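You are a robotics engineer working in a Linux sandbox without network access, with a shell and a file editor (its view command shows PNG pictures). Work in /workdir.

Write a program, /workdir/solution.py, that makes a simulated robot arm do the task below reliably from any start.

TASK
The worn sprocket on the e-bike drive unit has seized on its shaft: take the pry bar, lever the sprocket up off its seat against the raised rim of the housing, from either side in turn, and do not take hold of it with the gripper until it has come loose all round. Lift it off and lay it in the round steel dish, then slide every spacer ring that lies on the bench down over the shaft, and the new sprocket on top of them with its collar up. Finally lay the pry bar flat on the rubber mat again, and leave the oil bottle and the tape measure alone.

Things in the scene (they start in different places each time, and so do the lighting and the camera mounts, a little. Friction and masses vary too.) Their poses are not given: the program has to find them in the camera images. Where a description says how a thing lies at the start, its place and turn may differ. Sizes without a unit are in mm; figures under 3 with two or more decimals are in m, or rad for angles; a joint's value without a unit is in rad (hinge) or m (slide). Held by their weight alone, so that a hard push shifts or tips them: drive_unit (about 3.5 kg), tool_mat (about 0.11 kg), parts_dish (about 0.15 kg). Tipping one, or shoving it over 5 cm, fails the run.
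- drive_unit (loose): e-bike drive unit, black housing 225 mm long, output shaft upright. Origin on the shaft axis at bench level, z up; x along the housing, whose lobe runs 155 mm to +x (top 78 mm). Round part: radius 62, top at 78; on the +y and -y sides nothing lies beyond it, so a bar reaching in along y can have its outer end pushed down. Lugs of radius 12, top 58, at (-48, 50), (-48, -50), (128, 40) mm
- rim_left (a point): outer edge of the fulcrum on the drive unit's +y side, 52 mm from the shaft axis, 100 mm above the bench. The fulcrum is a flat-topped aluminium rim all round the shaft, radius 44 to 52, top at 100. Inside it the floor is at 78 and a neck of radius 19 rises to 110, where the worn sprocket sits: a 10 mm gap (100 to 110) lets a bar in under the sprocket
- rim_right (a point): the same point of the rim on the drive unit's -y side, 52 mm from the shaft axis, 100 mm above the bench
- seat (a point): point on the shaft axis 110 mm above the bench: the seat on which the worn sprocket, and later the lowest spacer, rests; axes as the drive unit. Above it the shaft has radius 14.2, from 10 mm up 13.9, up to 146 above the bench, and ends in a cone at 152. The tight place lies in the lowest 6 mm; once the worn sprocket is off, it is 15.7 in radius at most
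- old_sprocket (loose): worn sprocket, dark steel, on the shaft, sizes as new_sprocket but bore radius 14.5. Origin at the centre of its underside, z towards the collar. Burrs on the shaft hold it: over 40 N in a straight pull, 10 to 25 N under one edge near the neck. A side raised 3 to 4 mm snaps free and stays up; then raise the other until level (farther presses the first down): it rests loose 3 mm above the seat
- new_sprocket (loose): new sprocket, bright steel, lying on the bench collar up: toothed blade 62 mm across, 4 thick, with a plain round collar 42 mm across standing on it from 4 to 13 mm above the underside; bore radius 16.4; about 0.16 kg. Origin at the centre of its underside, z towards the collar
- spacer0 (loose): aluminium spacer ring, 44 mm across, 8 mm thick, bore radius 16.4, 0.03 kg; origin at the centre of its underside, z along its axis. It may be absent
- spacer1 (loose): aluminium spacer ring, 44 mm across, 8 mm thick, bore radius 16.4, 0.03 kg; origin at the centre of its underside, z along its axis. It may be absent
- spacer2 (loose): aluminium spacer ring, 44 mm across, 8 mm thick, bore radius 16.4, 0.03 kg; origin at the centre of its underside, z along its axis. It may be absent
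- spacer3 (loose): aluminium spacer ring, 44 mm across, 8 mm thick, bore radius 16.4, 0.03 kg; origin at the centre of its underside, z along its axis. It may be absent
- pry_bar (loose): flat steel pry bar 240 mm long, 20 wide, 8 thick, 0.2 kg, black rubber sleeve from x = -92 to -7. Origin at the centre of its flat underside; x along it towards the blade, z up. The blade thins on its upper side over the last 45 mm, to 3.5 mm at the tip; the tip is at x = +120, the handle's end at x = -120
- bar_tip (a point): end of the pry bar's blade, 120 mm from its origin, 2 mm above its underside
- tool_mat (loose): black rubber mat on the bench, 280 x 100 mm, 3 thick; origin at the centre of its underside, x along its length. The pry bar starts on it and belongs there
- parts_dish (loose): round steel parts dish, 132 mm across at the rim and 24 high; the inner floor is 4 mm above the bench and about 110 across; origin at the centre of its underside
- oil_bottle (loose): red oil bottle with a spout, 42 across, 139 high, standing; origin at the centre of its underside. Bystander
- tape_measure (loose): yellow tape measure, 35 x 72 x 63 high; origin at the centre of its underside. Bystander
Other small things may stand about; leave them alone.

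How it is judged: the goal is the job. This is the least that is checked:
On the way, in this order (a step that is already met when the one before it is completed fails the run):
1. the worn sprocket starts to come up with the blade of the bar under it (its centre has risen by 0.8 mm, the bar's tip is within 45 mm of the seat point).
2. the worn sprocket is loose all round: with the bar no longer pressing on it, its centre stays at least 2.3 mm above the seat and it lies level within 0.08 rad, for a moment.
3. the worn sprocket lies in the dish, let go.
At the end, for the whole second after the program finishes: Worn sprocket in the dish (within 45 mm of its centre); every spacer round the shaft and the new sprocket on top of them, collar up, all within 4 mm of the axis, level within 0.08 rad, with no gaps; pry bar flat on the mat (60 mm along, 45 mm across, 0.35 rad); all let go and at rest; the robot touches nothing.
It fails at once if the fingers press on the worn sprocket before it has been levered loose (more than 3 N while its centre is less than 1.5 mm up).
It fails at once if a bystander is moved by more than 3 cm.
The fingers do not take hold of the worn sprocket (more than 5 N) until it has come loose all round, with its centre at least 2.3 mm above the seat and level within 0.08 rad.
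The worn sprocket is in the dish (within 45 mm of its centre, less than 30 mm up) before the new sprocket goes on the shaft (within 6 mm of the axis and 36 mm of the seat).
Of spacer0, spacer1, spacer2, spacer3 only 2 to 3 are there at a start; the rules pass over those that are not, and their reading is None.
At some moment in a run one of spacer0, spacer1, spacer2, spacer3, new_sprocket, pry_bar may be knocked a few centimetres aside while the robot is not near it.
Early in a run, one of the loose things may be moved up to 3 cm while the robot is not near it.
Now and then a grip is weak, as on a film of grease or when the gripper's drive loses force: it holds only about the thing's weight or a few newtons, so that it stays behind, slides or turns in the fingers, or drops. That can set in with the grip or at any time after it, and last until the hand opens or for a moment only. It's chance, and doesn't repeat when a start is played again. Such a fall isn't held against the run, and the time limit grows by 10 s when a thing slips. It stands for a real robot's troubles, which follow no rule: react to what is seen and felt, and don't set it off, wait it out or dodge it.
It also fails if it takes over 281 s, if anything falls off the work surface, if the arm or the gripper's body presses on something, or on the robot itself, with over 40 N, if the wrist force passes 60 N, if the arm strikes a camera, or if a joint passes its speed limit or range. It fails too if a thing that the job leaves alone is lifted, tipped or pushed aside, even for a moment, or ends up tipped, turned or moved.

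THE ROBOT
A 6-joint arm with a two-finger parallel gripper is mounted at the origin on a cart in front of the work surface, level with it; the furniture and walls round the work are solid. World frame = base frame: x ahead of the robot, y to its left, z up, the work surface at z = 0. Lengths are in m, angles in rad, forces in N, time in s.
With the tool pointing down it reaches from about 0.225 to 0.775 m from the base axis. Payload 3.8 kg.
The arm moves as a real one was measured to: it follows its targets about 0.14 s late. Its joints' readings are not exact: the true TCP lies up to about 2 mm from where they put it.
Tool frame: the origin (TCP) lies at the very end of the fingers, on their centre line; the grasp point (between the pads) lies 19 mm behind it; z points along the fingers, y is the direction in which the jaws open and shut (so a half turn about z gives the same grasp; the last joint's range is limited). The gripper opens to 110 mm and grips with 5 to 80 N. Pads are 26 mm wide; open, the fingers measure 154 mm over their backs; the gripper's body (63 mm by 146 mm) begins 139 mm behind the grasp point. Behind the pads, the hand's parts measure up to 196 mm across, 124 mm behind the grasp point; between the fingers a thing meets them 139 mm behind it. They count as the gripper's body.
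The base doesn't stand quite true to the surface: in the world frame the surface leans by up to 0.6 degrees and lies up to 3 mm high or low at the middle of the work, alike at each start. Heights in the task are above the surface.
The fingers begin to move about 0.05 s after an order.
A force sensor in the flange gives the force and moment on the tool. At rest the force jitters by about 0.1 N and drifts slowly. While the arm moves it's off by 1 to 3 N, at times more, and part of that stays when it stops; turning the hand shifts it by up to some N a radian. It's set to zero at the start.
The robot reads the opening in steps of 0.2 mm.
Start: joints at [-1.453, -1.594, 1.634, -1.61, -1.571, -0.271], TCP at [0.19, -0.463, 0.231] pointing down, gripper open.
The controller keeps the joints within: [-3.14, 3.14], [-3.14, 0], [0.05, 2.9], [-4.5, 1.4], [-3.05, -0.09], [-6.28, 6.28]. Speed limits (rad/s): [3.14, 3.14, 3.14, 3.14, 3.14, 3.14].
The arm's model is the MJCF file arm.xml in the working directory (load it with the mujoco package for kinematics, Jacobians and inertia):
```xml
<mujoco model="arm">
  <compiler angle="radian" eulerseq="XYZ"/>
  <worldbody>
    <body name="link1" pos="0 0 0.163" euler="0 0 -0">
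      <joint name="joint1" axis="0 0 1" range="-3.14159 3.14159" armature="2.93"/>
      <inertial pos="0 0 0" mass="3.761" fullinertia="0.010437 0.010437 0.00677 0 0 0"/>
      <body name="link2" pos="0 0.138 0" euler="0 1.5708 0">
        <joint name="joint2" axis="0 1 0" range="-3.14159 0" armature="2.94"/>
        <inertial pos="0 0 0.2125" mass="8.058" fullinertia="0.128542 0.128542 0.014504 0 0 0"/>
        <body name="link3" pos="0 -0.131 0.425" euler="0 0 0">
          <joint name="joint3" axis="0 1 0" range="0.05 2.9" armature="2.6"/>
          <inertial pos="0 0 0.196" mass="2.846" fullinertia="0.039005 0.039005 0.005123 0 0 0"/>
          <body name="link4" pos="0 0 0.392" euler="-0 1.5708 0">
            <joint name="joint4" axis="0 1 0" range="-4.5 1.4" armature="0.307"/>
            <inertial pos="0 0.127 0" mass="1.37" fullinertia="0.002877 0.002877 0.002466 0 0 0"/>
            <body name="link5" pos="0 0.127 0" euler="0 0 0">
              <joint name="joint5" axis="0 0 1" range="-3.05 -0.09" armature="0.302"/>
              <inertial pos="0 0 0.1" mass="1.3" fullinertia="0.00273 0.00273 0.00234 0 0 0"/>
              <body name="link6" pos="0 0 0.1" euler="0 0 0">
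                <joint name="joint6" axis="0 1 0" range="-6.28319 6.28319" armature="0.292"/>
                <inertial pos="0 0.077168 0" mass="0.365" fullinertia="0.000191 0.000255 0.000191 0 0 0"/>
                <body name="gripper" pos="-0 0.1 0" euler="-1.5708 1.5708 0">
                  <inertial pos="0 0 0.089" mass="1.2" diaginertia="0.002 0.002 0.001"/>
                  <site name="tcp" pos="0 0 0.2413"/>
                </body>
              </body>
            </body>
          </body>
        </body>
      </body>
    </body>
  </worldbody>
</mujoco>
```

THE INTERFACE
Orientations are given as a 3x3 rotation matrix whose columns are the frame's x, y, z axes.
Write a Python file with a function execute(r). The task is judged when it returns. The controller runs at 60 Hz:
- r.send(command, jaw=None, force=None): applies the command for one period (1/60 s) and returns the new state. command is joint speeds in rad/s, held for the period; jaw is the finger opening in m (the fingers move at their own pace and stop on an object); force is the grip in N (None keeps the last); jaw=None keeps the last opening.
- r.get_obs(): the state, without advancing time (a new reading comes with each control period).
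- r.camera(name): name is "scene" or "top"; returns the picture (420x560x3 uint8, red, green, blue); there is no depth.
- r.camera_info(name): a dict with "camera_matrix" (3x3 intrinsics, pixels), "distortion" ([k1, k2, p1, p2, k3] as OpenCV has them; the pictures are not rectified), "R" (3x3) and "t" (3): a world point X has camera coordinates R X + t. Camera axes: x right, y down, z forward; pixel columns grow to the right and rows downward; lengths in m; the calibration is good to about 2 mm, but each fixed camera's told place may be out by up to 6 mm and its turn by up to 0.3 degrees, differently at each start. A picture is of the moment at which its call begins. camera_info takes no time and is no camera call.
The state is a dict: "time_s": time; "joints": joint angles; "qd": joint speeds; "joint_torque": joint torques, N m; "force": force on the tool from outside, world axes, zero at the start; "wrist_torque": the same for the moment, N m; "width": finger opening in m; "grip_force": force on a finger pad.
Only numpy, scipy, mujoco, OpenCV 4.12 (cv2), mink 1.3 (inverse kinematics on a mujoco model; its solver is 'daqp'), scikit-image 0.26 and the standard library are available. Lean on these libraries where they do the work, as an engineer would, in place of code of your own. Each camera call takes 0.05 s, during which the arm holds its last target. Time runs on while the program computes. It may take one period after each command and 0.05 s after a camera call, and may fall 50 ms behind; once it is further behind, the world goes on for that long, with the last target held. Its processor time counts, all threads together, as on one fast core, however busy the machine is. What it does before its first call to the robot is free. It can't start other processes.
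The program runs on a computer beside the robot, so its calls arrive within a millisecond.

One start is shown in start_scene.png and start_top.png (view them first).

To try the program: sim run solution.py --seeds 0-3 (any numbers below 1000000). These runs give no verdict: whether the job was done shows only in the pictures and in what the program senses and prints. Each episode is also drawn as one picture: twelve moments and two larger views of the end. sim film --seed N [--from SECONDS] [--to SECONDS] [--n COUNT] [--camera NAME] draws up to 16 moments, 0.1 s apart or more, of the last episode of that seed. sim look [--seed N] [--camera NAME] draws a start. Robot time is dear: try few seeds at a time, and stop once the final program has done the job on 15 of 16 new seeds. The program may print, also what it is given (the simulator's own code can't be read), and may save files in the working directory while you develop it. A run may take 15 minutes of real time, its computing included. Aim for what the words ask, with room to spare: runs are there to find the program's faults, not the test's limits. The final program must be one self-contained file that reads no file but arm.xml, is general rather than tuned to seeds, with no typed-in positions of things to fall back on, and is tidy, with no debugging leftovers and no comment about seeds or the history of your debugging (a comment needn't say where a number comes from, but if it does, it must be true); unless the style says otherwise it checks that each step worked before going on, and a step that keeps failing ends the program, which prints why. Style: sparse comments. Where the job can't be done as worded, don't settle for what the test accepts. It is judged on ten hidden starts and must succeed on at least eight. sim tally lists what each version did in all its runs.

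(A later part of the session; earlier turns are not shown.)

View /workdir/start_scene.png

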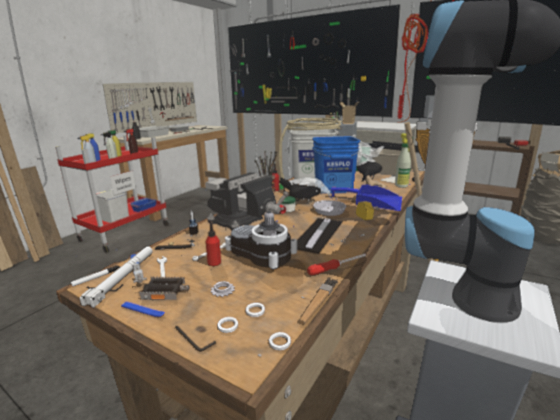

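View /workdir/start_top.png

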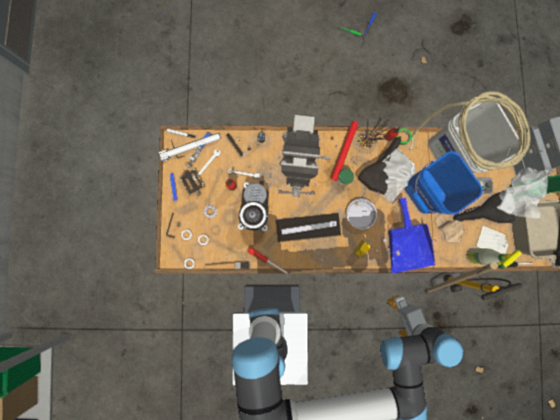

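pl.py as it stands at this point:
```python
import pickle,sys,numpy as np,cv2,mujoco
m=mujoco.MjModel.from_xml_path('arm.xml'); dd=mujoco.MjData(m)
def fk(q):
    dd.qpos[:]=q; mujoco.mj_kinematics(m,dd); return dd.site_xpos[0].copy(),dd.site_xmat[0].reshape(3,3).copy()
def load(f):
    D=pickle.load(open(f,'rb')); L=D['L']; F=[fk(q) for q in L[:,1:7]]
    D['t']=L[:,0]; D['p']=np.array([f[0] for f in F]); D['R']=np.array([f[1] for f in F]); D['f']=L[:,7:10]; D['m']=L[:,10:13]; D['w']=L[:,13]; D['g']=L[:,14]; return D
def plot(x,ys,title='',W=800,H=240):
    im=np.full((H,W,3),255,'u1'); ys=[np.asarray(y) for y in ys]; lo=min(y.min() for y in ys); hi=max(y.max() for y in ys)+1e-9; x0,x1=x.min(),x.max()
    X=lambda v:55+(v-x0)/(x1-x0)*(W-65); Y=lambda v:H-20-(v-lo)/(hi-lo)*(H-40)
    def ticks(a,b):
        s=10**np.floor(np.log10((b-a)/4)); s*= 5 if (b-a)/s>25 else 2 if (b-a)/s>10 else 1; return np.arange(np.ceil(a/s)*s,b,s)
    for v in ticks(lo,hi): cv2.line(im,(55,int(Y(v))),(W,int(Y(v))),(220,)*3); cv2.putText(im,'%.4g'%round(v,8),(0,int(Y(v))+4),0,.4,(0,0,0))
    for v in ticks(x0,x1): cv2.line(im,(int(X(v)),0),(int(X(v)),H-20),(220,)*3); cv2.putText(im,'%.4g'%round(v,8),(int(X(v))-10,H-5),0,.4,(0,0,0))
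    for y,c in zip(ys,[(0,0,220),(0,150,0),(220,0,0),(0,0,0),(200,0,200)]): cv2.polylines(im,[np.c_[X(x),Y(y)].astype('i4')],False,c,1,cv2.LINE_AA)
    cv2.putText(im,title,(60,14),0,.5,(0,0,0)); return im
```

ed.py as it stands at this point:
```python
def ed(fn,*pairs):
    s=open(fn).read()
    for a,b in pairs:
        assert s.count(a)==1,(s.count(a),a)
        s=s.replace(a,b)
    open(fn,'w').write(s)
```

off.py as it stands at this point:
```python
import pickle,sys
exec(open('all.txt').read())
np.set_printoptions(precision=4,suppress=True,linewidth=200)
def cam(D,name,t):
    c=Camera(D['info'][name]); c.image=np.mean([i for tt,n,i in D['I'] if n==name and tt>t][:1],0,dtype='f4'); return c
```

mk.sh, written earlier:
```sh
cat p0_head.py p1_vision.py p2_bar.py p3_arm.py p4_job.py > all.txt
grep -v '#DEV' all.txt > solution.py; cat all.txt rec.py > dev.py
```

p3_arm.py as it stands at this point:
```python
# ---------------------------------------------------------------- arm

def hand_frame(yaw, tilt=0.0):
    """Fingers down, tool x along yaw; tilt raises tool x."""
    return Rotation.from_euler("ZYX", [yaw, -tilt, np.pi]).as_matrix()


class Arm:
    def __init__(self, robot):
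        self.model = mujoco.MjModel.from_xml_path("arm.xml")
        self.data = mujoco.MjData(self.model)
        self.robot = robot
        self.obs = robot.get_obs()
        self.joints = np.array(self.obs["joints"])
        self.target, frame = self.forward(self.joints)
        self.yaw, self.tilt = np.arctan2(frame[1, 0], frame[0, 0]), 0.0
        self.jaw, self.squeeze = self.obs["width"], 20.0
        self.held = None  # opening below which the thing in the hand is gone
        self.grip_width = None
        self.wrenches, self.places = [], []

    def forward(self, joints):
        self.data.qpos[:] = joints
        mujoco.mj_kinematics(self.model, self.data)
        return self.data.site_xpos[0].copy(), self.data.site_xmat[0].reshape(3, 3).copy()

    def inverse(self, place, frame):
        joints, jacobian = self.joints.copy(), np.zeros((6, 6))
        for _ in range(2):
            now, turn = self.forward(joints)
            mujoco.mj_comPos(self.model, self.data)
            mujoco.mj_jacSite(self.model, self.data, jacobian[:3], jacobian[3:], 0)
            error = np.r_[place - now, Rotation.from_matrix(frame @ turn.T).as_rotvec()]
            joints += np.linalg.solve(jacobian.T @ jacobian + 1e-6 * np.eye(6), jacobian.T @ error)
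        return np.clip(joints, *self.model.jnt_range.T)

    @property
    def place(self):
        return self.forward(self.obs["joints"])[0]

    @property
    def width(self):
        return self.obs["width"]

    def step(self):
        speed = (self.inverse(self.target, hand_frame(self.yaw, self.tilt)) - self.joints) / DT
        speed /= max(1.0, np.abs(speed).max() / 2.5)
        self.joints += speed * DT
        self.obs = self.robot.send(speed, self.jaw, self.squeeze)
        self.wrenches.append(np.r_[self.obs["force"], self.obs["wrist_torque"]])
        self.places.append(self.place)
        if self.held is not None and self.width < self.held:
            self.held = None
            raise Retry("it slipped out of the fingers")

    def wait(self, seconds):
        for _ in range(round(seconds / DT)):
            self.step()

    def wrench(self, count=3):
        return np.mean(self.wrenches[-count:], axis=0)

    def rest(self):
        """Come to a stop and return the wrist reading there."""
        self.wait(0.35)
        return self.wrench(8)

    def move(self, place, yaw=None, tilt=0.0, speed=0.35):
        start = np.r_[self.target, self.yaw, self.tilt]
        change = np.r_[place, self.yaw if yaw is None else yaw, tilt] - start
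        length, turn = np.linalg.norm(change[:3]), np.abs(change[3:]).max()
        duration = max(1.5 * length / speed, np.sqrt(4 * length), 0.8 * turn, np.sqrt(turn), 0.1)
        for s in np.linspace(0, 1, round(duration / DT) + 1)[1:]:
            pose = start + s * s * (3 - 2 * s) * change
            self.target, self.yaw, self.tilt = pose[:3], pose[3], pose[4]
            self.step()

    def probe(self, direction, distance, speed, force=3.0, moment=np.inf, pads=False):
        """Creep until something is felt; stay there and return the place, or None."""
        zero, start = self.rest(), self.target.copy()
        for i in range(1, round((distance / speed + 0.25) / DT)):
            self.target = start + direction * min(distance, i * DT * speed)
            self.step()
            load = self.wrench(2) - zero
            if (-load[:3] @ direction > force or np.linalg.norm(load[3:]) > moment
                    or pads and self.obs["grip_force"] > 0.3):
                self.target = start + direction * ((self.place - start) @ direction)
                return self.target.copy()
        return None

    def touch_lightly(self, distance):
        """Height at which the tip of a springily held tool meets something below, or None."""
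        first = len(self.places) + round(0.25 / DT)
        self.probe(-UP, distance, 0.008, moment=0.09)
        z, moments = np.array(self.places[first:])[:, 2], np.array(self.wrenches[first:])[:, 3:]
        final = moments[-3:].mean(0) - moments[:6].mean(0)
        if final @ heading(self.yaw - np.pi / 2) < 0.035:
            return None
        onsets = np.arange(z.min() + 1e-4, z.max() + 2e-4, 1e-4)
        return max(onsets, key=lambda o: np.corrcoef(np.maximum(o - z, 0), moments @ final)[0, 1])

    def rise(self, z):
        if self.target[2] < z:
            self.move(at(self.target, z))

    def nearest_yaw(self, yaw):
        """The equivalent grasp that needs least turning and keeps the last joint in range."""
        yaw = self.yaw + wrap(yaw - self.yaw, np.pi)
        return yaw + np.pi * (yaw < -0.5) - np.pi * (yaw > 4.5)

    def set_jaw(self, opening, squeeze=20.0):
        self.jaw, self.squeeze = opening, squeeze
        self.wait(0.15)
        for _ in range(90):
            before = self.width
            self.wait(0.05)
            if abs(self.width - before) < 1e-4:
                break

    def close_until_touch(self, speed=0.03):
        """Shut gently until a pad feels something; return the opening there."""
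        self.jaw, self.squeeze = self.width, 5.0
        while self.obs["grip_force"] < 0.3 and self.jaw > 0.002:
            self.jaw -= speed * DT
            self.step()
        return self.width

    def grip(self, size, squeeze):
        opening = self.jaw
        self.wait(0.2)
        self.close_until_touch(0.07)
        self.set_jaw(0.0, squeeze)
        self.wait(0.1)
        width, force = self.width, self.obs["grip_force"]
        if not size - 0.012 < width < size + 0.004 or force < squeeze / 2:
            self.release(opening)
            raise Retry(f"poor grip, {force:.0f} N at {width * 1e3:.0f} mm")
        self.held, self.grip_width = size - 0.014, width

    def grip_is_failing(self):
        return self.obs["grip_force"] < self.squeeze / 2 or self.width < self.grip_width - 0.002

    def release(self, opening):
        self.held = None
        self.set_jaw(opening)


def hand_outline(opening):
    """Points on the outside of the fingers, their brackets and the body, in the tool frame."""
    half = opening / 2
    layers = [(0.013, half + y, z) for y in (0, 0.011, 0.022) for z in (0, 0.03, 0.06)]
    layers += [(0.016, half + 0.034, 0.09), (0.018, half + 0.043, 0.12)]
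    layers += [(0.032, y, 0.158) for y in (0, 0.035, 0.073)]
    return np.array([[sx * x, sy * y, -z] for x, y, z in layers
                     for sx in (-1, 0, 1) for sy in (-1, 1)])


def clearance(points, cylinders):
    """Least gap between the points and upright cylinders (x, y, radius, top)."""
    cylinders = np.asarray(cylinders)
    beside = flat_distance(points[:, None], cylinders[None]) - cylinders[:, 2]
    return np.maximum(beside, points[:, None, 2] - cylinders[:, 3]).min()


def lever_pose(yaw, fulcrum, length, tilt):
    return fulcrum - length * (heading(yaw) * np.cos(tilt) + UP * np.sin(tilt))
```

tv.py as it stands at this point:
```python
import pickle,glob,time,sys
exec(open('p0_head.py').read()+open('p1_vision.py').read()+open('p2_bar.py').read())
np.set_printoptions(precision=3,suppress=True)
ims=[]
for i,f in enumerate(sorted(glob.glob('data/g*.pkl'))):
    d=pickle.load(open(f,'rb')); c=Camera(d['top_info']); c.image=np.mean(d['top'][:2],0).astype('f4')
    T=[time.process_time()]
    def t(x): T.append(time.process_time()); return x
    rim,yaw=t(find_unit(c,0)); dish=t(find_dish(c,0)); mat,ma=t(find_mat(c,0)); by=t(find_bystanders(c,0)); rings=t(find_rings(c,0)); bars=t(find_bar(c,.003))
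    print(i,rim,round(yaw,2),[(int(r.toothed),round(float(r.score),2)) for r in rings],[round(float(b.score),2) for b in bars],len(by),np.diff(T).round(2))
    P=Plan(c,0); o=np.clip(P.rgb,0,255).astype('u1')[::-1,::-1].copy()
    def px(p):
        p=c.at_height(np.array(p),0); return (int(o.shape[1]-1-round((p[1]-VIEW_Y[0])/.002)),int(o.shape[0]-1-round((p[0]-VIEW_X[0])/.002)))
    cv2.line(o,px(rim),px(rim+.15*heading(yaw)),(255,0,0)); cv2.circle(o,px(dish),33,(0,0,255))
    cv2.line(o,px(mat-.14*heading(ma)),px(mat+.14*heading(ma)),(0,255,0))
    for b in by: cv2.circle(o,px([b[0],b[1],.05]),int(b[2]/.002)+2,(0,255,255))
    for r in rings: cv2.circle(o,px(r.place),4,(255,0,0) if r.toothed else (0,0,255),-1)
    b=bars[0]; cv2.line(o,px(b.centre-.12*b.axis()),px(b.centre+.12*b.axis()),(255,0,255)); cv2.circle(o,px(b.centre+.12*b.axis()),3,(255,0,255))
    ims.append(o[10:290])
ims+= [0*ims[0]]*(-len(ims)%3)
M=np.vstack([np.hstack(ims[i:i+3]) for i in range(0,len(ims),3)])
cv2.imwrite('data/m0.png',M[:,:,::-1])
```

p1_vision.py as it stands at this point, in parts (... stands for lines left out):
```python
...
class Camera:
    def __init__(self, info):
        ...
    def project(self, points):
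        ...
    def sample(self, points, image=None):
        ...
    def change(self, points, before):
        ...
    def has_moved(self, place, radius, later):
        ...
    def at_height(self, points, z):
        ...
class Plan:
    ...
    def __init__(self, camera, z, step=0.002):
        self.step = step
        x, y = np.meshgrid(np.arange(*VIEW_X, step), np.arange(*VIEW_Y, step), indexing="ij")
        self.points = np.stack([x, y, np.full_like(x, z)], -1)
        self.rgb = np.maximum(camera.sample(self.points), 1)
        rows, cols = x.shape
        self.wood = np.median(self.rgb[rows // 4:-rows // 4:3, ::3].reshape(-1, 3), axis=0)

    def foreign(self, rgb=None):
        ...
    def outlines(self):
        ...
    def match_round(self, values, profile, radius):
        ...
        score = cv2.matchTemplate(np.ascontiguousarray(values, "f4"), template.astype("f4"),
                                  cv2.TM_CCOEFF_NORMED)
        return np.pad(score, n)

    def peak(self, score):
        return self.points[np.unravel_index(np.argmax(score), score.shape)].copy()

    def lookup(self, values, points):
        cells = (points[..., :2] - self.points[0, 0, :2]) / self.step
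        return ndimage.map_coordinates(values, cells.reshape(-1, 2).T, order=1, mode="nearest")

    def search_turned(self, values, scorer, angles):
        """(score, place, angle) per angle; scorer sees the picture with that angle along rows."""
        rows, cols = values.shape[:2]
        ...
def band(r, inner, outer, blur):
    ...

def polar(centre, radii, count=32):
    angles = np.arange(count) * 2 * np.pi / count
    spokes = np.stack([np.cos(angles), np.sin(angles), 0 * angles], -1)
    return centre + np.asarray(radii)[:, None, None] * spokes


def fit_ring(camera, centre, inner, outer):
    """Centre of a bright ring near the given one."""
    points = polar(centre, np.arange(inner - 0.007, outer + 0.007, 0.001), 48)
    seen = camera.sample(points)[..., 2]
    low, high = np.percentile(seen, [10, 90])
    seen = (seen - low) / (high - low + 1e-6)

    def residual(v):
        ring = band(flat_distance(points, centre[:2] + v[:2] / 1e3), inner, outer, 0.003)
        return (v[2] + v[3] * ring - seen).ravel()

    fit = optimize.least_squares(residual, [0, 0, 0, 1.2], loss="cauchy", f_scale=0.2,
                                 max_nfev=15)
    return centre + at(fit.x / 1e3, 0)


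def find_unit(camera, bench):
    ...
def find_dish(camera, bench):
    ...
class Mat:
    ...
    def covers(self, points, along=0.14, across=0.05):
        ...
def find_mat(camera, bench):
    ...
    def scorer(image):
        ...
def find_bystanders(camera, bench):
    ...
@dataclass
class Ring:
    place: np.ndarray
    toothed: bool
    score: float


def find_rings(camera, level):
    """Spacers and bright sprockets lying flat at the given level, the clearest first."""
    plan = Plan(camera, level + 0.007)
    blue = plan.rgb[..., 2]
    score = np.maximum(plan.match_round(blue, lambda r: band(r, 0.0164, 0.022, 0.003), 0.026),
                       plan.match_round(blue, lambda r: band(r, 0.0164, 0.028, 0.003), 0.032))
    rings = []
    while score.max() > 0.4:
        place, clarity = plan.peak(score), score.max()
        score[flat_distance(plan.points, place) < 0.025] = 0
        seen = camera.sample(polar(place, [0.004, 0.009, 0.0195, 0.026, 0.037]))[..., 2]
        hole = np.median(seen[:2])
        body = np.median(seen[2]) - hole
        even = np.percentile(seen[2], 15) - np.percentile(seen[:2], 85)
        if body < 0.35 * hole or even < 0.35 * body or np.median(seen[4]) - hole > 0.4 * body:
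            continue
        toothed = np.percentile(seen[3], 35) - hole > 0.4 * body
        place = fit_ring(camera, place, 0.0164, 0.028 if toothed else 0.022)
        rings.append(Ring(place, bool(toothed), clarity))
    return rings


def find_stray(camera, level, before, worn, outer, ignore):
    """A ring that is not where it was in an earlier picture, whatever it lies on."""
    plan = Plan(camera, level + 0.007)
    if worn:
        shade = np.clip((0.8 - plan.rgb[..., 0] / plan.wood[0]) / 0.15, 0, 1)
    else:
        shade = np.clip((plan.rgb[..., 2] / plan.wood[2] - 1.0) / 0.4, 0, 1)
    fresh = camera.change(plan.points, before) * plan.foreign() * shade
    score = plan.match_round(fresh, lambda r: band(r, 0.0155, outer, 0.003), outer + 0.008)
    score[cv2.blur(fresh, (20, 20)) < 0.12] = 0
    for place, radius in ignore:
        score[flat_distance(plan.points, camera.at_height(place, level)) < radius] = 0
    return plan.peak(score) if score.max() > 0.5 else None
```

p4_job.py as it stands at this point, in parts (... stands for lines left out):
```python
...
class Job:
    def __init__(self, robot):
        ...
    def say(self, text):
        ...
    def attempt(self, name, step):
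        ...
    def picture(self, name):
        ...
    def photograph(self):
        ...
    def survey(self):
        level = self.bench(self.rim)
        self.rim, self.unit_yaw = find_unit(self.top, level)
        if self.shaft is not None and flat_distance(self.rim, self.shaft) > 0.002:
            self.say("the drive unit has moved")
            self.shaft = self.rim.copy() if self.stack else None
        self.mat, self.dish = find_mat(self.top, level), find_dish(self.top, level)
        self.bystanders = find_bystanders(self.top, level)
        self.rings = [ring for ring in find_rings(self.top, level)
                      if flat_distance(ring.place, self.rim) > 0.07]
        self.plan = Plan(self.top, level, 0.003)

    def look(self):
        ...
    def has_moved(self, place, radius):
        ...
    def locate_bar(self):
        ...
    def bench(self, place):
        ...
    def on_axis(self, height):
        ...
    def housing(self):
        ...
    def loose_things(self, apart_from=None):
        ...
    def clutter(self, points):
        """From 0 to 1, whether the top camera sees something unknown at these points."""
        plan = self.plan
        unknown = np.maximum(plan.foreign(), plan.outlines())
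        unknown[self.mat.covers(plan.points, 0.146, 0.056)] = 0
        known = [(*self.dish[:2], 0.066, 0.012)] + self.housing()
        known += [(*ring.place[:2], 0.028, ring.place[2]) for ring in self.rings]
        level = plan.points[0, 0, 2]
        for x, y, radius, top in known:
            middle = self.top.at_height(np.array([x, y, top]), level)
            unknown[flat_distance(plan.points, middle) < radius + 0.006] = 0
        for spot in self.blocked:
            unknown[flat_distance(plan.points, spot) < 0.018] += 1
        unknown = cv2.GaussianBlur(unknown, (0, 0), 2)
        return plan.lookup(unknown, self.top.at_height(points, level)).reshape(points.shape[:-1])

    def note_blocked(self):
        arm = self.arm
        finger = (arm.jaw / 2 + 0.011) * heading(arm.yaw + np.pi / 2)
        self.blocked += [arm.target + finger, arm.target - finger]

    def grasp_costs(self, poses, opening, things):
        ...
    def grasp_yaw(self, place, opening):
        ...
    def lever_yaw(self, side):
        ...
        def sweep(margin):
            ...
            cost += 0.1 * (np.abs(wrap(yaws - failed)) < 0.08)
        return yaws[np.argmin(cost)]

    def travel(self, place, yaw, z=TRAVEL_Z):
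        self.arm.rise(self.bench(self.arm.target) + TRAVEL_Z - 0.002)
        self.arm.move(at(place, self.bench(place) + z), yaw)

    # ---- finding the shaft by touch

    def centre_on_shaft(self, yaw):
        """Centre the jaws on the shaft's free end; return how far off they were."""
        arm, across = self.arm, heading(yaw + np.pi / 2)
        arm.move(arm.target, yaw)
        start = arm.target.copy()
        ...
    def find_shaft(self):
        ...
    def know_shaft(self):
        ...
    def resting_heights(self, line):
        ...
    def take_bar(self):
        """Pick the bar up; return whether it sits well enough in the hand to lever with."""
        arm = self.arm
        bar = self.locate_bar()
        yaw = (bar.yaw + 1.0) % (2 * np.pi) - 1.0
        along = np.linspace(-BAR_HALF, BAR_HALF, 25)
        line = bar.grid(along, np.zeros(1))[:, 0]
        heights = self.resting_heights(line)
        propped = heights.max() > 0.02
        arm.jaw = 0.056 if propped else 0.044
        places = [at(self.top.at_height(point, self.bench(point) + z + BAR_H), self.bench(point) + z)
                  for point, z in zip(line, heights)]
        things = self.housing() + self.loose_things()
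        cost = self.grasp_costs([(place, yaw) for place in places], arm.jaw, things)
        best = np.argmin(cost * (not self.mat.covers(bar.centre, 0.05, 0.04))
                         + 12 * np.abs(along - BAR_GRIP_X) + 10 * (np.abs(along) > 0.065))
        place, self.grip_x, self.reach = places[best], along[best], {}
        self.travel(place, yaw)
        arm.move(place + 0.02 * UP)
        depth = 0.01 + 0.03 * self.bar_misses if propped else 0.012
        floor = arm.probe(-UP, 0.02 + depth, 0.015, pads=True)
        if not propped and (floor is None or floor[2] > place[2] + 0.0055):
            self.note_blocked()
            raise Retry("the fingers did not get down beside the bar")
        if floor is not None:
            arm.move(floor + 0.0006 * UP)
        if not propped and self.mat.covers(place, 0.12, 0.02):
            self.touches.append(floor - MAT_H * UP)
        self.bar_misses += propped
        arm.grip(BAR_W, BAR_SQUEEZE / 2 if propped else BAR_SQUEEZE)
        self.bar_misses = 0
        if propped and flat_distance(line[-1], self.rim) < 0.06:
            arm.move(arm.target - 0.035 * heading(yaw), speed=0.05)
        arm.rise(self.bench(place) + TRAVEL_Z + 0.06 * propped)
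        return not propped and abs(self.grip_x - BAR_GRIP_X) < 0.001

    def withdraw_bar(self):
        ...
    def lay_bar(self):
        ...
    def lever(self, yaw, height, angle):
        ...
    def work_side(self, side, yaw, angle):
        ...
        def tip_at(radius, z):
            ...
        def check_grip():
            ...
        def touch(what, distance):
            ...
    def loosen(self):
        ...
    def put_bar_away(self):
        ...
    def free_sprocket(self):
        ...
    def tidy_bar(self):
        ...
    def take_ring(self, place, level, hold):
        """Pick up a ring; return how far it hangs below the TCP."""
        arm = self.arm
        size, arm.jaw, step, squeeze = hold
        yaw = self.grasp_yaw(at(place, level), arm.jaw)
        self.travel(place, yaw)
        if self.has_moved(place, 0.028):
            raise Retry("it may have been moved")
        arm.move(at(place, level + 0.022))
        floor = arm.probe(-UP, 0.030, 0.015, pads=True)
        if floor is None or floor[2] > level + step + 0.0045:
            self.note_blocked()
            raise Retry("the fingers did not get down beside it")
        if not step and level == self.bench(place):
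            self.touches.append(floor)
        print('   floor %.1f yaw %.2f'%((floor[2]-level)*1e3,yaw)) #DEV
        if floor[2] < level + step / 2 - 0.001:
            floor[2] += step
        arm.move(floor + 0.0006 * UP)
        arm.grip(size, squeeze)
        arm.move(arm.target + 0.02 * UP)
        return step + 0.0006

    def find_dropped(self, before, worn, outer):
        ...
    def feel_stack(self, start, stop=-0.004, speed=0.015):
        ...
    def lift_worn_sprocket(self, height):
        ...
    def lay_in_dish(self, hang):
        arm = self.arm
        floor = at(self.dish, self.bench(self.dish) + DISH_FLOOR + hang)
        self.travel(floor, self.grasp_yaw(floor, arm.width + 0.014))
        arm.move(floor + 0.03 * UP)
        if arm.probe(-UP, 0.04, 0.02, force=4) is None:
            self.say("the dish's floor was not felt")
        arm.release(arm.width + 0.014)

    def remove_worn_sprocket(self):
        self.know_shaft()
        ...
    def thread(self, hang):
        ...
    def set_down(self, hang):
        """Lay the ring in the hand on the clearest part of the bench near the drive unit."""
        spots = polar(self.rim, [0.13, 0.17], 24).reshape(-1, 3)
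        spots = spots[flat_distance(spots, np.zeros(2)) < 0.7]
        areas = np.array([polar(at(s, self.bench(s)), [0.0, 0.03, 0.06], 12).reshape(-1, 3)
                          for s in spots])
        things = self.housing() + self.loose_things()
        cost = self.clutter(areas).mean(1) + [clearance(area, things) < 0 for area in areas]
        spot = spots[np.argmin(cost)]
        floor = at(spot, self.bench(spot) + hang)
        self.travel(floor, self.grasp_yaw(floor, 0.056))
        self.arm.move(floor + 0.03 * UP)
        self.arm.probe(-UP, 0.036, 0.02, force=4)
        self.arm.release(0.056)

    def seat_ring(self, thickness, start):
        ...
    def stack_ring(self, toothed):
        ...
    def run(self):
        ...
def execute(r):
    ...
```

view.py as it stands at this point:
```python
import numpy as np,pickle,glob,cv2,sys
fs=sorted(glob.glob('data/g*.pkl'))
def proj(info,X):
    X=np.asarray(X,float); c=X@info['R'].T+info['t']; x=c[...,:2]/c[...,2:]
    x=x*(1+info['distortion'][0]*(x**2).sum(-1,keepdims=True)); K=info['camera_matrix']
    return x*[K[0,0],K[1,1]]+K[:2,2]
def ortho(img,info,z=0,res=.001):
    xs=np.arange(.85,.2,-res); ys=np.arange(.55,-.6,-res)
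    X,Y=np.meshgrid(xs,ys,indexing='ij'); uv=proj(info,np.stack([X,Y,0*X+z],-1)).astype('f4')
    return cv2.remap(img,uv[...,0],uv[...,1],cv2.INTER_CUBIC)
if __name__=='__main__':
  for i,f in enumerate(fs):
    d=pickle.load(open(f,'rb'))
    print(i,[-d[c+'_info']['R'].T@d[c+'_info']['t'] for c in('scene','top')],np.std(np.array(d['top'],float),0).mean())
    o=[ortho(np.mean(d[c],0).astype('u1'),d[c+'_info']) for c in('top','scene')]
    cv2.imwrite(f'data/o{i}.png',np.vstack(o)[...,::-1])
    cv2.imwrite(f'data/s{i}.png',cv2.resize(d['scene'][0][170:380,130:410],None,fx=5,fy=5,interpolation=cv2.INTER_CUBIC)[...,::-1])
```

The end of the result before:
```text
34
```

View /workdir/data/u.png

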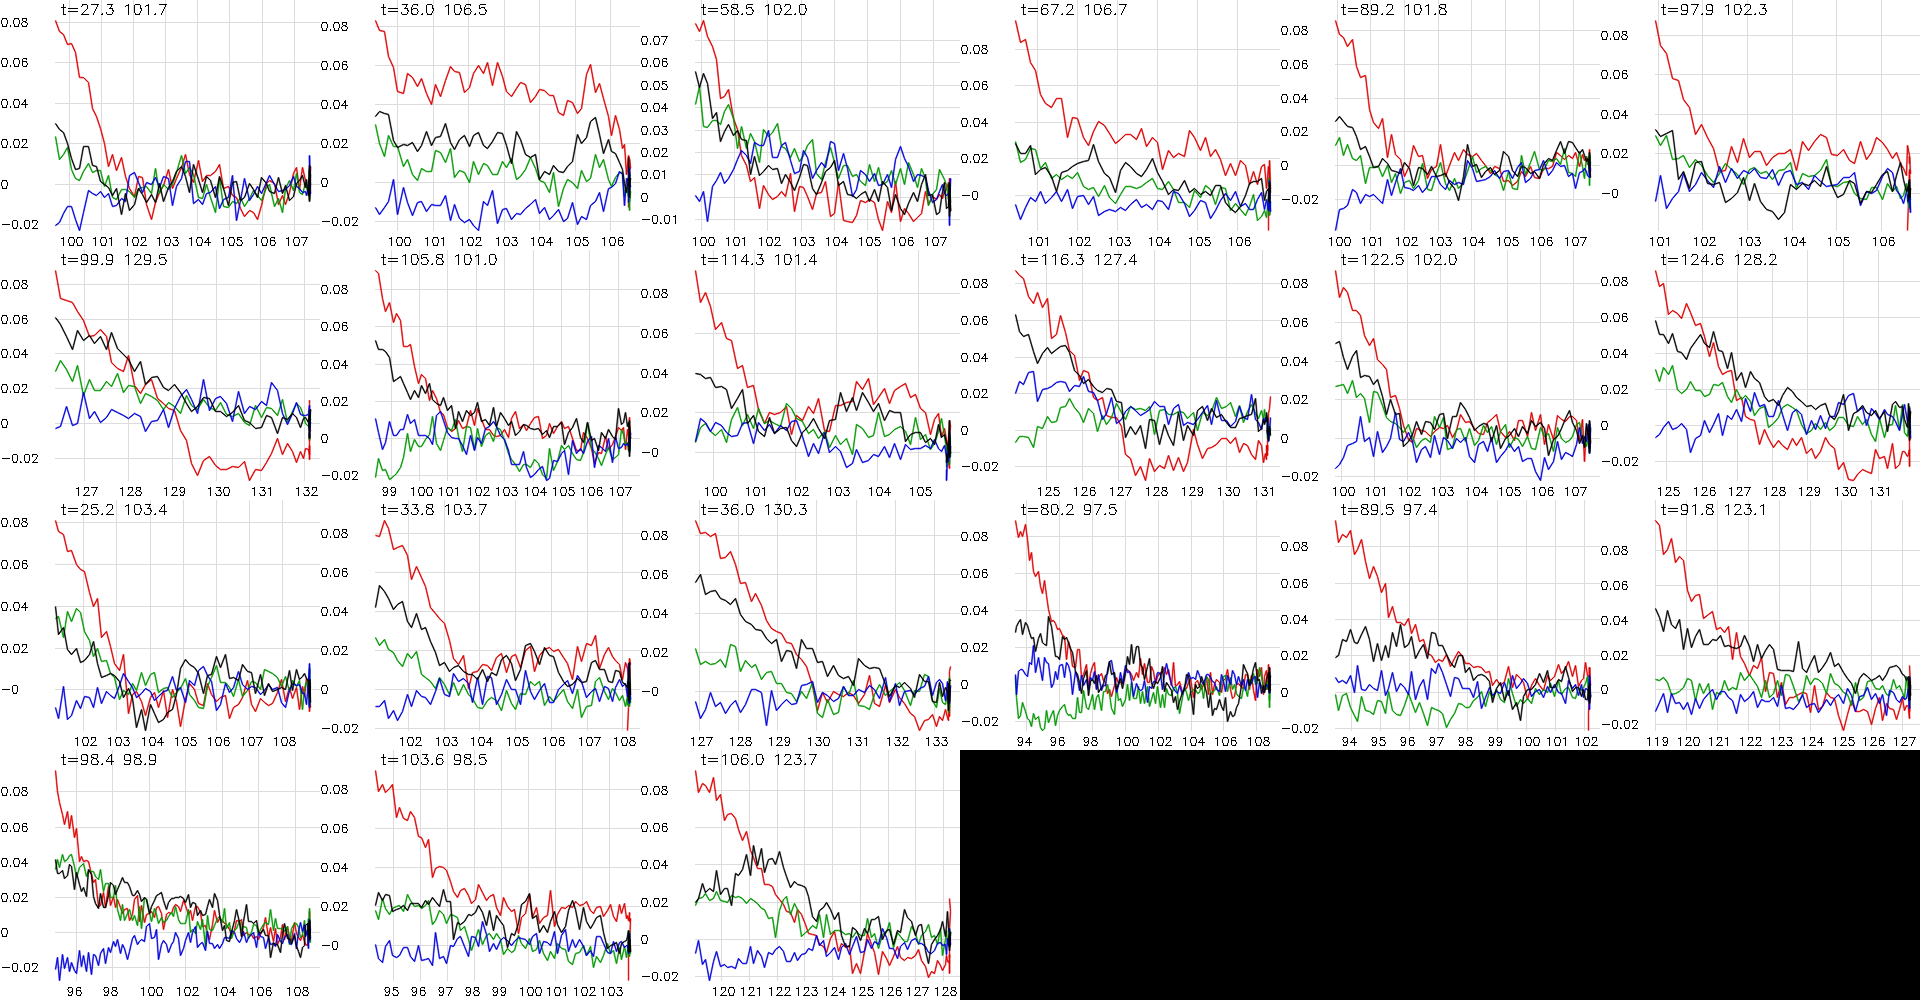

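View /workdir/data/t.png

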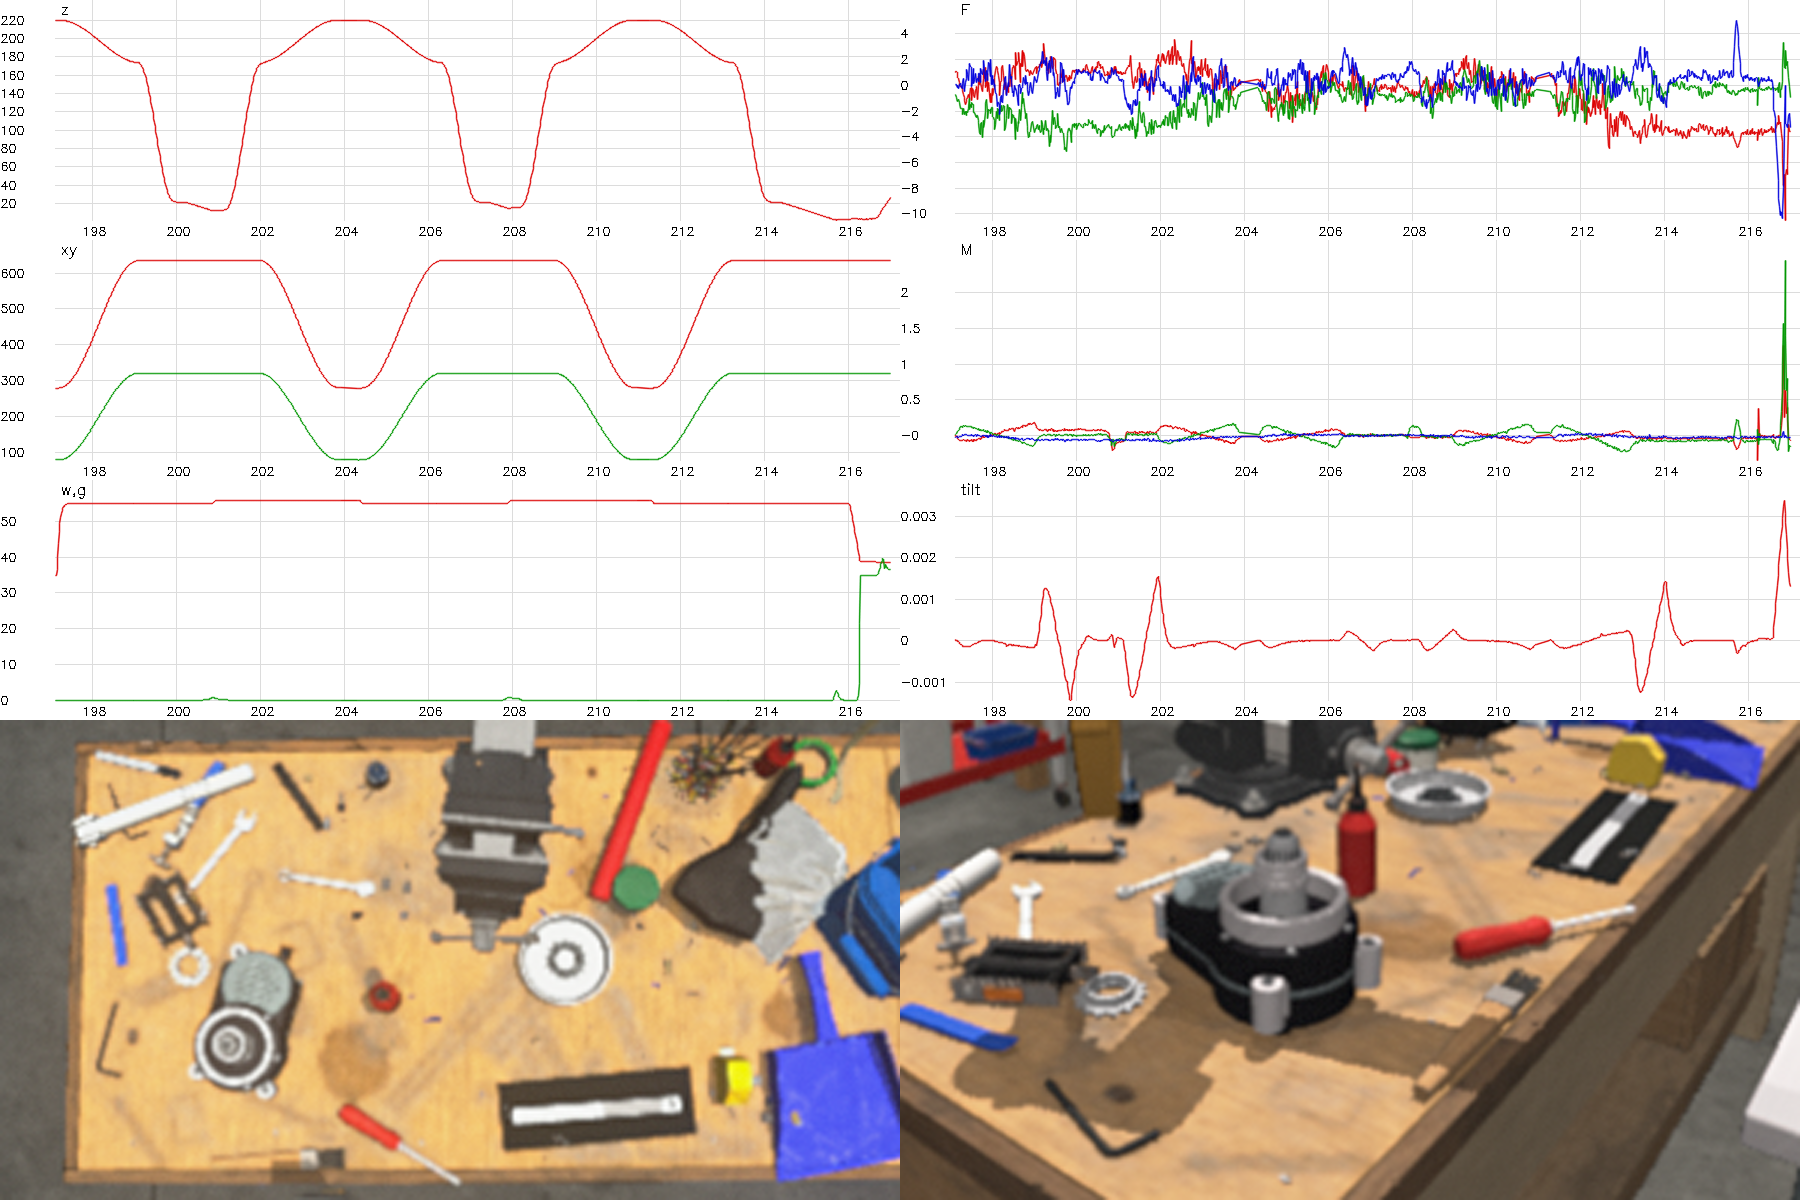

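```bash
cd /workdir; cat > a11.py <<'E'
from pl import *
from scipy import ndimage as N
import glob,os
def old(z,M):
    l=M@(M[-3:].mean(0)-M[:6].mean(0)); return max(np.arange(z.min()+.1,z.max()+.2,.1),key=lambda o:np.corrcoef(np.maximum(o-z,0),l)[0,1])
def mk(skip,win,lin):
    def f(z,M):
        k=(z<z[0]-skip)&(z<z[-1]+win); z=z[k]; l=M[k,1]
        def res(o):
            A=np.c_[np.maximum(o-z,0),0*z+1]
            if lin: A=np.vstack([np.c_[A,z-z.mean()],[0,0,lin]]); b=np.r_[l,0]
            else: b=l
            return np.sum((A@np.linalg.lstsq(A,b,rcond=None)[0]-b)**2)
        return min(np.arange(z.min()+.1,z.max(),.1),key=res)
    return f
E=dict(old=old,a=mk(.8,99,0),b=mk(.8,99,10),c=mk(.8,99,30),d=mk(1.2,7,0)); out={k:[] for k in E}
for fn in sorted(glob.glob('data/r*.pkl'),key=os.path.getmtime)[5:]:
  D=load(fn); t=D['t']; vz=np.gradient(N.uniform_filter1d(D['p'][:,2],5),t); th=np.arcsin(D['R'][:,2,0])
  lab,n=N.label((vz<-.002)&(vz>-.009)&(abs(th)<.004)&(D['g']>50)&(D['p'][:,2]>.09)&(D['p'][:,2]<.15)); prev=None
  if '733038385' in fn: continue
  for i in range(1,n+1):
    k=np.where(lab==i)[0]
    if len(k)<20: continue
    k=np.arange(k[0]-10,k[-1]-2); M=D['m'][k]@D['R'][k[0]]; z=D['p'][k,2]*1e3
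    cur=(t[k[0]],{e:f(z,M) for e,f in E.items()})
    if prev and cur[0]-prev[0]<10.5:
        for e in E: out[e].append((cur[0]-prev[0],cur[1][e]-prev[1][e],D['R'][k[0],1,0]))
    prev=cur
np.set_printoptions(precision=1,suppress=True,linewidth=250)
for e,v in out.items():
    v=np.array(v); b=v[(abs(v[:,1])<8)&(v[:,0]>7),1]; l=v[v[:,1]>20]; l2=l[l[:,2]<0,1]-23; print(e,'base',np.sort(b)[[0,1,2,-3,-2,-1]],b.std().round(2),'side2',l2.mean().round(2),l2.std().round(2),np.sort(l2)[[0,1,-2,-1]],'side1',np.sort(l[l[:,2]>0,1]-23)[:8])
E
python a11.py; sim tally | tail -7
```

```text
old base [-1.6 -1.6 -1.4  2.4  4.3  4.9] 1.26 side2 3.17 0.37 [2.7 2.8 3.5 4.2] side1 [-0.7  2.   2.4  2.5  2.7  2.8  2.8  2.8]
a base [-1.8 -1.4 -1.   0.4  0.6  1. ] 0.51 side2 3.24 0.37 [2.6 2.8 3.6 4.2] side1 [-2.   2.4  2.4  2.7  2.8  2.8  2.8  2.9]
b base [-1.7 -1.2 -0.9  0.4  0.6  1.3] 0.51 side2 3.25 0.34 [2.6 2.8 3.6 4.1] side1 [-1.2  2.1  2.3  2.7  2.8  2.9  2.9  2.9]
c base [-1.7 -1.3 -1.   0.4  0.6  1. ] 0.5 side2 3.24 0.37 [2.6 2.8 3.6 4.2] side1 [-2.   2.4  2.4  2.7  2.8  2.8  2.8  2.9]
d base [-1.7 -1.3 -0.9  0.6  1.   1.5] 0.56 side2 3.26 0.37 [2.6 2.8 3.6 4.2] side1 [-2.  -1.5  0.1  2.   2.3  2.6  2.7  2.8]
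version 7, dev.py: 4 runs, on seeds 0,2-4; peak wrist force 14 N, highest fall 0 mm, largest shift of a thing to be left alone 0 mm
version 8, devi.py: 4 runs, on seeds 1-4; peak wrist force 12 N, highest fall 142 mm, largest shift of a thing to be left alone 0 mm
version 9, devi.py: 4 runs, on seeds 1-4; peak wrist force 14 N, highest fall 70 mm, largest shift of a thing to be left alone 0 mm
version 10, e4.py: 2 runs, on seeds 1,3; peak wrist force 38 N, highest fall 0 mm, largest shift of a thing to be left alone 0 mm
version 11, devi.py: 4 runs, on seeds 1-4; peak wrist force 11 N, highest fall 114 mm, largest shift of a thing to be left alone 0 mm
version 12, devi.py: 4 runs, on seeds 3-4,7,15; peak wrist force 12 N, highest fall 56 mm, largest shift of a thing to be left alone 0 mm
The program as it stands hasn't run.
```

```bash
cd /workdir; python - <<'E'
from ed import ed
def cut(fn,a,b,new):
    s=open(fn).read(); i=s.index(a); j=s.index(b,i) if b else len(s); open(fn,'w').write(s[:i]+new+s[j:])
cut('p3_arm.py','        first = len(self.places)','    def rise','''        first, start = len(self.places), self.target[2]
        self.probe(-UP, distance, 0.008, moment=0.1)
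        z = np.array(self.places[first:])[:, 2]
        load = np.array(self.wrenches[first:])[:, 3:] @ heading(self.yaw - np.pi / 2)
        # The sensor's offset shifts as the arm sets off, so only the steady part counts.
        steady = np.flatnonzero(z > start - 0.0008).max(initial=0) + 1
        z, load = z[steady:], load[steady:]
        if len(z) < 8 or load[-3:].mean() - load[:4].mean() < 0.03:
            return None
        onsets = np.arange(z.min() + 1e-4, z.max(), 1e-4)
        return max(onsets, key=lambda onset: np.corrcoef(np.maximum(onset - z, 0), load)[0, 1])

''')
ed('p1_vision.py',('''    def lookup(self, values, points):
''','''    def hidden(self, cylinders):
        """1 where upright cylinders (x, y, radius, top) stand between the plane and the camera."""
        mask, corner = np.zeros(self.points.shape[:2], "f4"), self.points[0, 0]
        for x, y, radius, top in cylinders:
            ends = np.array([[x, y, corner[2]], self.camera.at_height(at((x, y), top), corner[2])])
            foot, head = np.rint((ends - corner)[:, 1::-1] / self.step).astype(int).tolist()
            cv2.line(mask, foot, head, 1.0, round(2 * radius / self.step) + 2)
        return mask

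    def lookup(self, values, points):
'''),("        self.step = step\n","        self.camera, self.step = camera, step\n"),
('''        return ndimage.map_coordinates(values, cells.reshape(-1, 2).T, order=1, mode="nearest")
''','''        return ndimage.map_coordinates(values, np.moveaxis(cells, -1, 0), order=1, mode="nearest")
'''),
('''def fit_ring(camera, centre, inner, outer):''','''def fit_ring(camera, centre, inner, outer, visible=None):'''),
('''    seen = camera.sample(points)[..., 2]
    low, high''','''    seen = camera.sample(points)[..., 2]
    if visible is not None:
        seen, points = seen[visible(points)], points[visible(points)]
    low, high'''))
cut('p1_vision.py','def find_rings','def find_stray','''def find_rings(camera, level, occluders):
    """Spacers and bright sprockets lying flat at the given level, the clearest first."""
    plan = Plan(camera, level + 0.007)
    hidden = plan.hidden(occluders)

    def visible(points):
        return plan.lookup(hidden, points) < 0.1

    blue = np.where(hidden > 0, plan.wood[2], plan.rgb[..., 2])
    score = np.maximum(plan.match_round(blue, lambda r: band(r, 0.0164, 0.022, 0.003), 0.026),
                       plan.match_round(blue, lambda r: band(r, 0.0164, 0.028, 0.003), 0.032))
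    rings = []
    while score.max() > 0.4:
        place, clarity = plan.peak(score), score.max()
        score[flat_distance(plan.points, place) < 0.025] = 0
        points = polar(place, [0.004, 0.009, 0.0195, 0.026, 0.037])
        shown = visible(points)
        if shown[2:].mean(1).min() < 0.4 or not shown[:2].any():
            continue
        seen = camera.sample(points)[..., 2]
        hole = seen[:2][shown[:2]]
        body, teeth, around = (seen[i][shown[i]] - np.median(hole) for i in (2, 3, 4))
        contrast = np.median(body)
        weakest = np.percentile(body, 15) + np.median(hole) - np.percentile(hole, 85)
        if (contrast < 0.35 * np.median(hole) or weakest < 0.35 * contrast
                or np.median(around) > 0.4 * contrast):
            continue
        toothed = bool(np.percentile(teeth, 35) > 0.4 * contrast)
        place = fit_ring(camera, place, 0.0164, 0.028 if toothed else 0.022, visible)
        rings.append(Ring(place, toothed, clarity))
    return rings


''')
ed('p4_job.py',('''        self.rings = [ring for ring in find_rings(self.top, level)
                      if flat_distance(ring.place, self.rim) > 0.07]
''','''        self.rings = find_rings(self.top, level, self.housing() + self.bystanders)
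'''),
('''        known = [(*self.dish[:2], 0.066, 0.012)] + self.housing()
        known += [(*ring.place[:2], 0.028, ring.place[2]) for ring in self.rings]
        level = plan.points[0, 0, 2]
        for x, y, radius, top in known:
            middle = self.top.at_height(np.array([x, y, top]), level)
            unknown[flat_distance(plan.points, middle) < radius + 0.006] = 0
''','''        known = self.housing() + [(*ring.place[:2], 0.027, ring.place[2]) for ring in self.rings]
        unknown[cv2.dilate(plan.hidden(known), np.ones((3, 3), "u1")) > 0] = 0
        unknown[flat_distance(plan.points, self.dish) < 0.072] = 0
'''),
("return plan.lookup(unknown, self.top.at_height(points, level)).reshape(points.shape[:-1])","return plan.lookup(unknown, self.top.at_height(points, plan.points[0, 0, 2]))"),
('''    # ---- finding the shaft''','''    def approach(self, place, careful=False):
        """Come straight down to a place, feeling the way if anything is near the fingers."""
        arm = self.arm
        things = self.housing() + self.loose_things(place)
        if not careful and self.grasp_costs([(place, arm.yaw)], arm.jaw, things)[0] < 0.3:
            arm.move(place)
            return True
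        arm.move(at(place, max(place[2], self.bench(place) + 0.115)))
        return arm.probe(-UP, arm.target[2] - place[2], 0.05, force=7) is None

    # ---- finding the shaft'''),
('''        arm.move(place + 0.02 * UP)
        depth''','''        if not self.approach(place + 0.02 * UP, propped):
            self.note_blocked()
            raise Retry("something is in the fingers' way")
        depth'''),
('''        arm.move(at(place, level + 0.022))
        floor = arm.probe(-UP, 0.030, 0.015, pads=True)
''','''        floor = None
        if self.approach(at(place, level + 0.022)):
            floor = arm.probe(-UP, 0.030, 0.015, pads=True)
'''),
('''        floor = at(self.dish, self.bench(self.dish) + DISH_FLOOR + hang)
        self.travel(floor, self.grasp_yaw(floor, arm.width + 0.014))
        arm.move(floor + 0.03 * UP)
        if arm.probe(-UP, 0.04, 0.02, force=4) is None:
            self.say("the dish's floor was not felt")
        arm.release(arm.width + 0.014)
''','''        floor = at(self.dish, self.bench(self.dish) + DISH_FLOOR + hang)
        for _ in range(3):
            self.travel(floor, self.grasp_yaw(floor, arm.width + 0.014))
            if self.approach(floor + 0.025 * UP, careful=True):
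                arm.probe(-UP, 0.033, 0.02, force=4)
                break
            self.note_blocked()
        arm.release(arm.width + 0.014)
'''),
("finger = (arm.jaw / 2 + 0.011)","finger = (arm.width / 2 + 0.011)"),
("self.grasp_costs([(place, arm.yaw)], arm.jaw, things)","self.grasp_costs([(place, arm.yaw)], arm.width, things)"),
('''        self.arm.move(floor + 0.03 * UP)
        self.arm.probe(-UP, 0.036, 0.02, force=4)
''','''        if self.approach(floor + 0.02 * UP, careful=True):
            self.arm.probe(-UP, 0.026, 0.02, force=4)
'''))
E
sh mk.sh; cat > a12.py <<'E'
from off import *
import glob,os,time
class Fake:
    def __init__(s,d): s.d=d
    def get_obs(s): return s.d['obs']
    def camera(s,n): return s.d[n][0]
    def camera_info(s,n): return s.d[n+'_info']
gs=sorted(glob.glob('data/g*.pkl'))
for f in gs:
    d=pickle.load(open(f,'rb')); J=Job(Fake(d)); print(''.join('T' if r.toothed else 's' for r in J.rings),round(float(min(r.score for r in J.rings)),2),end=' | ')
print(); obs=d['obs']
for f in sorted(glob.glob('data/r*.pkl'),key=os.path.getmtime)[-12:]:
    D=pickle.load(open(f,'rb')); d=dict(obs=obs,top=[cam(D,'top',-1).image],scene=[cam(D,'scene',-1).image],top_info=D['info']['top'],scene_info=D['info']['scene'])
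    J=Job(Fake(d)); out=[]
    for t,n,i in D['I']:
        if n=='top':
            d['top']=[i]; J.photograph(); J.survey(); out.append('%d:%s'%(t,''.join('T' if r.toothed else 's' for r in J.rings)))
    print(f[6:-4],' '.join(out))
    if '3234445217' in f: print(J.rings,[J.grasp_yaw(r.place,.057) for r in J.rings],J.rim,J.unit_yaw)
E
python a12.py
```

```text
sTss 0.92 | Tsss 0.91 | ssTs 0.92 | ssT 0.89 | Tss 0.92 | Tsss 0.91 | Tss 0.91 | ssTs 0.89 | Tss 0.91 | sTss 0.93 | sssT 0.92 | sssT 0.91 | sTss 0.92 | ssTs 0.89 | Tss 0.91 | Tsss 0.93 | Tsss 0.92 | Tsss 0.9 | Tsss 0.91 | Tss 0.79 | 
1445414417 0:Tsss 15:Tsss 25:Tsss 41:Tsss 56:Tsss 72:Tsss 87:Tsss
1606535558 0:sTss 15:ssTs 47:ssTs 61:sTss 76:ssTs 91:sTss 106:sTss
1657957181 0:Tss 16:Tss 25:Tss 44:Tss 102:Tss 116:Tss 131:Ts 147:T 161:
1726425356 0:ssT 15:ssT 33:ssT 51:ssT 107:ssT 121:ssT 138:sT 153:T 168: 183:
2542926240 0:Tss 16:Tss 73:Tss 82:Tss 88:Tss 94:Tss 100:Tss 105:Tss
2597167034 0:Tsss 15:Tsss 41:Tsss 52:Tsss 70:Tsss 79:Tsss 88:Tsss
2702948466 0:ssT 15:ssT 71:ssT 81:ssT 95:ssT 112:sT 120:sT 136:T 143:T 157: 158: 158: 159:
2726521450 0:sTss 15:sTss 73:sTss 88:sTss 104:ssTs 120:sTs 135:Ts 150:T 162:T 168:T 174:T 180:T 186:T
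3234445217 0:ssTs 16:ssTs 73:sTss 88:sTss 104:Tss 119:Ts 120:Ts 121:Ts 122:Ts 122:Ts 123:Ts
[Ring(place=array([0.5482, 0.3693, 0.007 ]), toothed=True, score=np.float32(0.9106829)), Ring(place=array([0.5606, 0.2714, 0.007 ]), toothed=False, score=np.float32(0.6238555))] [np.float64(1.5707963267948966), np.float64(1.308996938995747)] [0.4753 0.21   0.1   ] -0.23561944901923404
3377560846 0:Tss 16:Tss 74:Tss 83:Tss 88:Tss 102:Tss 118:Ts 127:Ts 143:T 157:
3566451421 0:Tsss 15:Tsss 42:Tsss 58:Tsss 68:Tsss 117:Tsss 130:Tsss 147:Tss 162:Ts 170:Ts 185:T 199:
3735548323 0:Tsss 16:Tsss 47:ssTs 78:sssT 136:sssT 150:sTss 166:Tss 182:sT 196:T 203:T 210:T 224:
```

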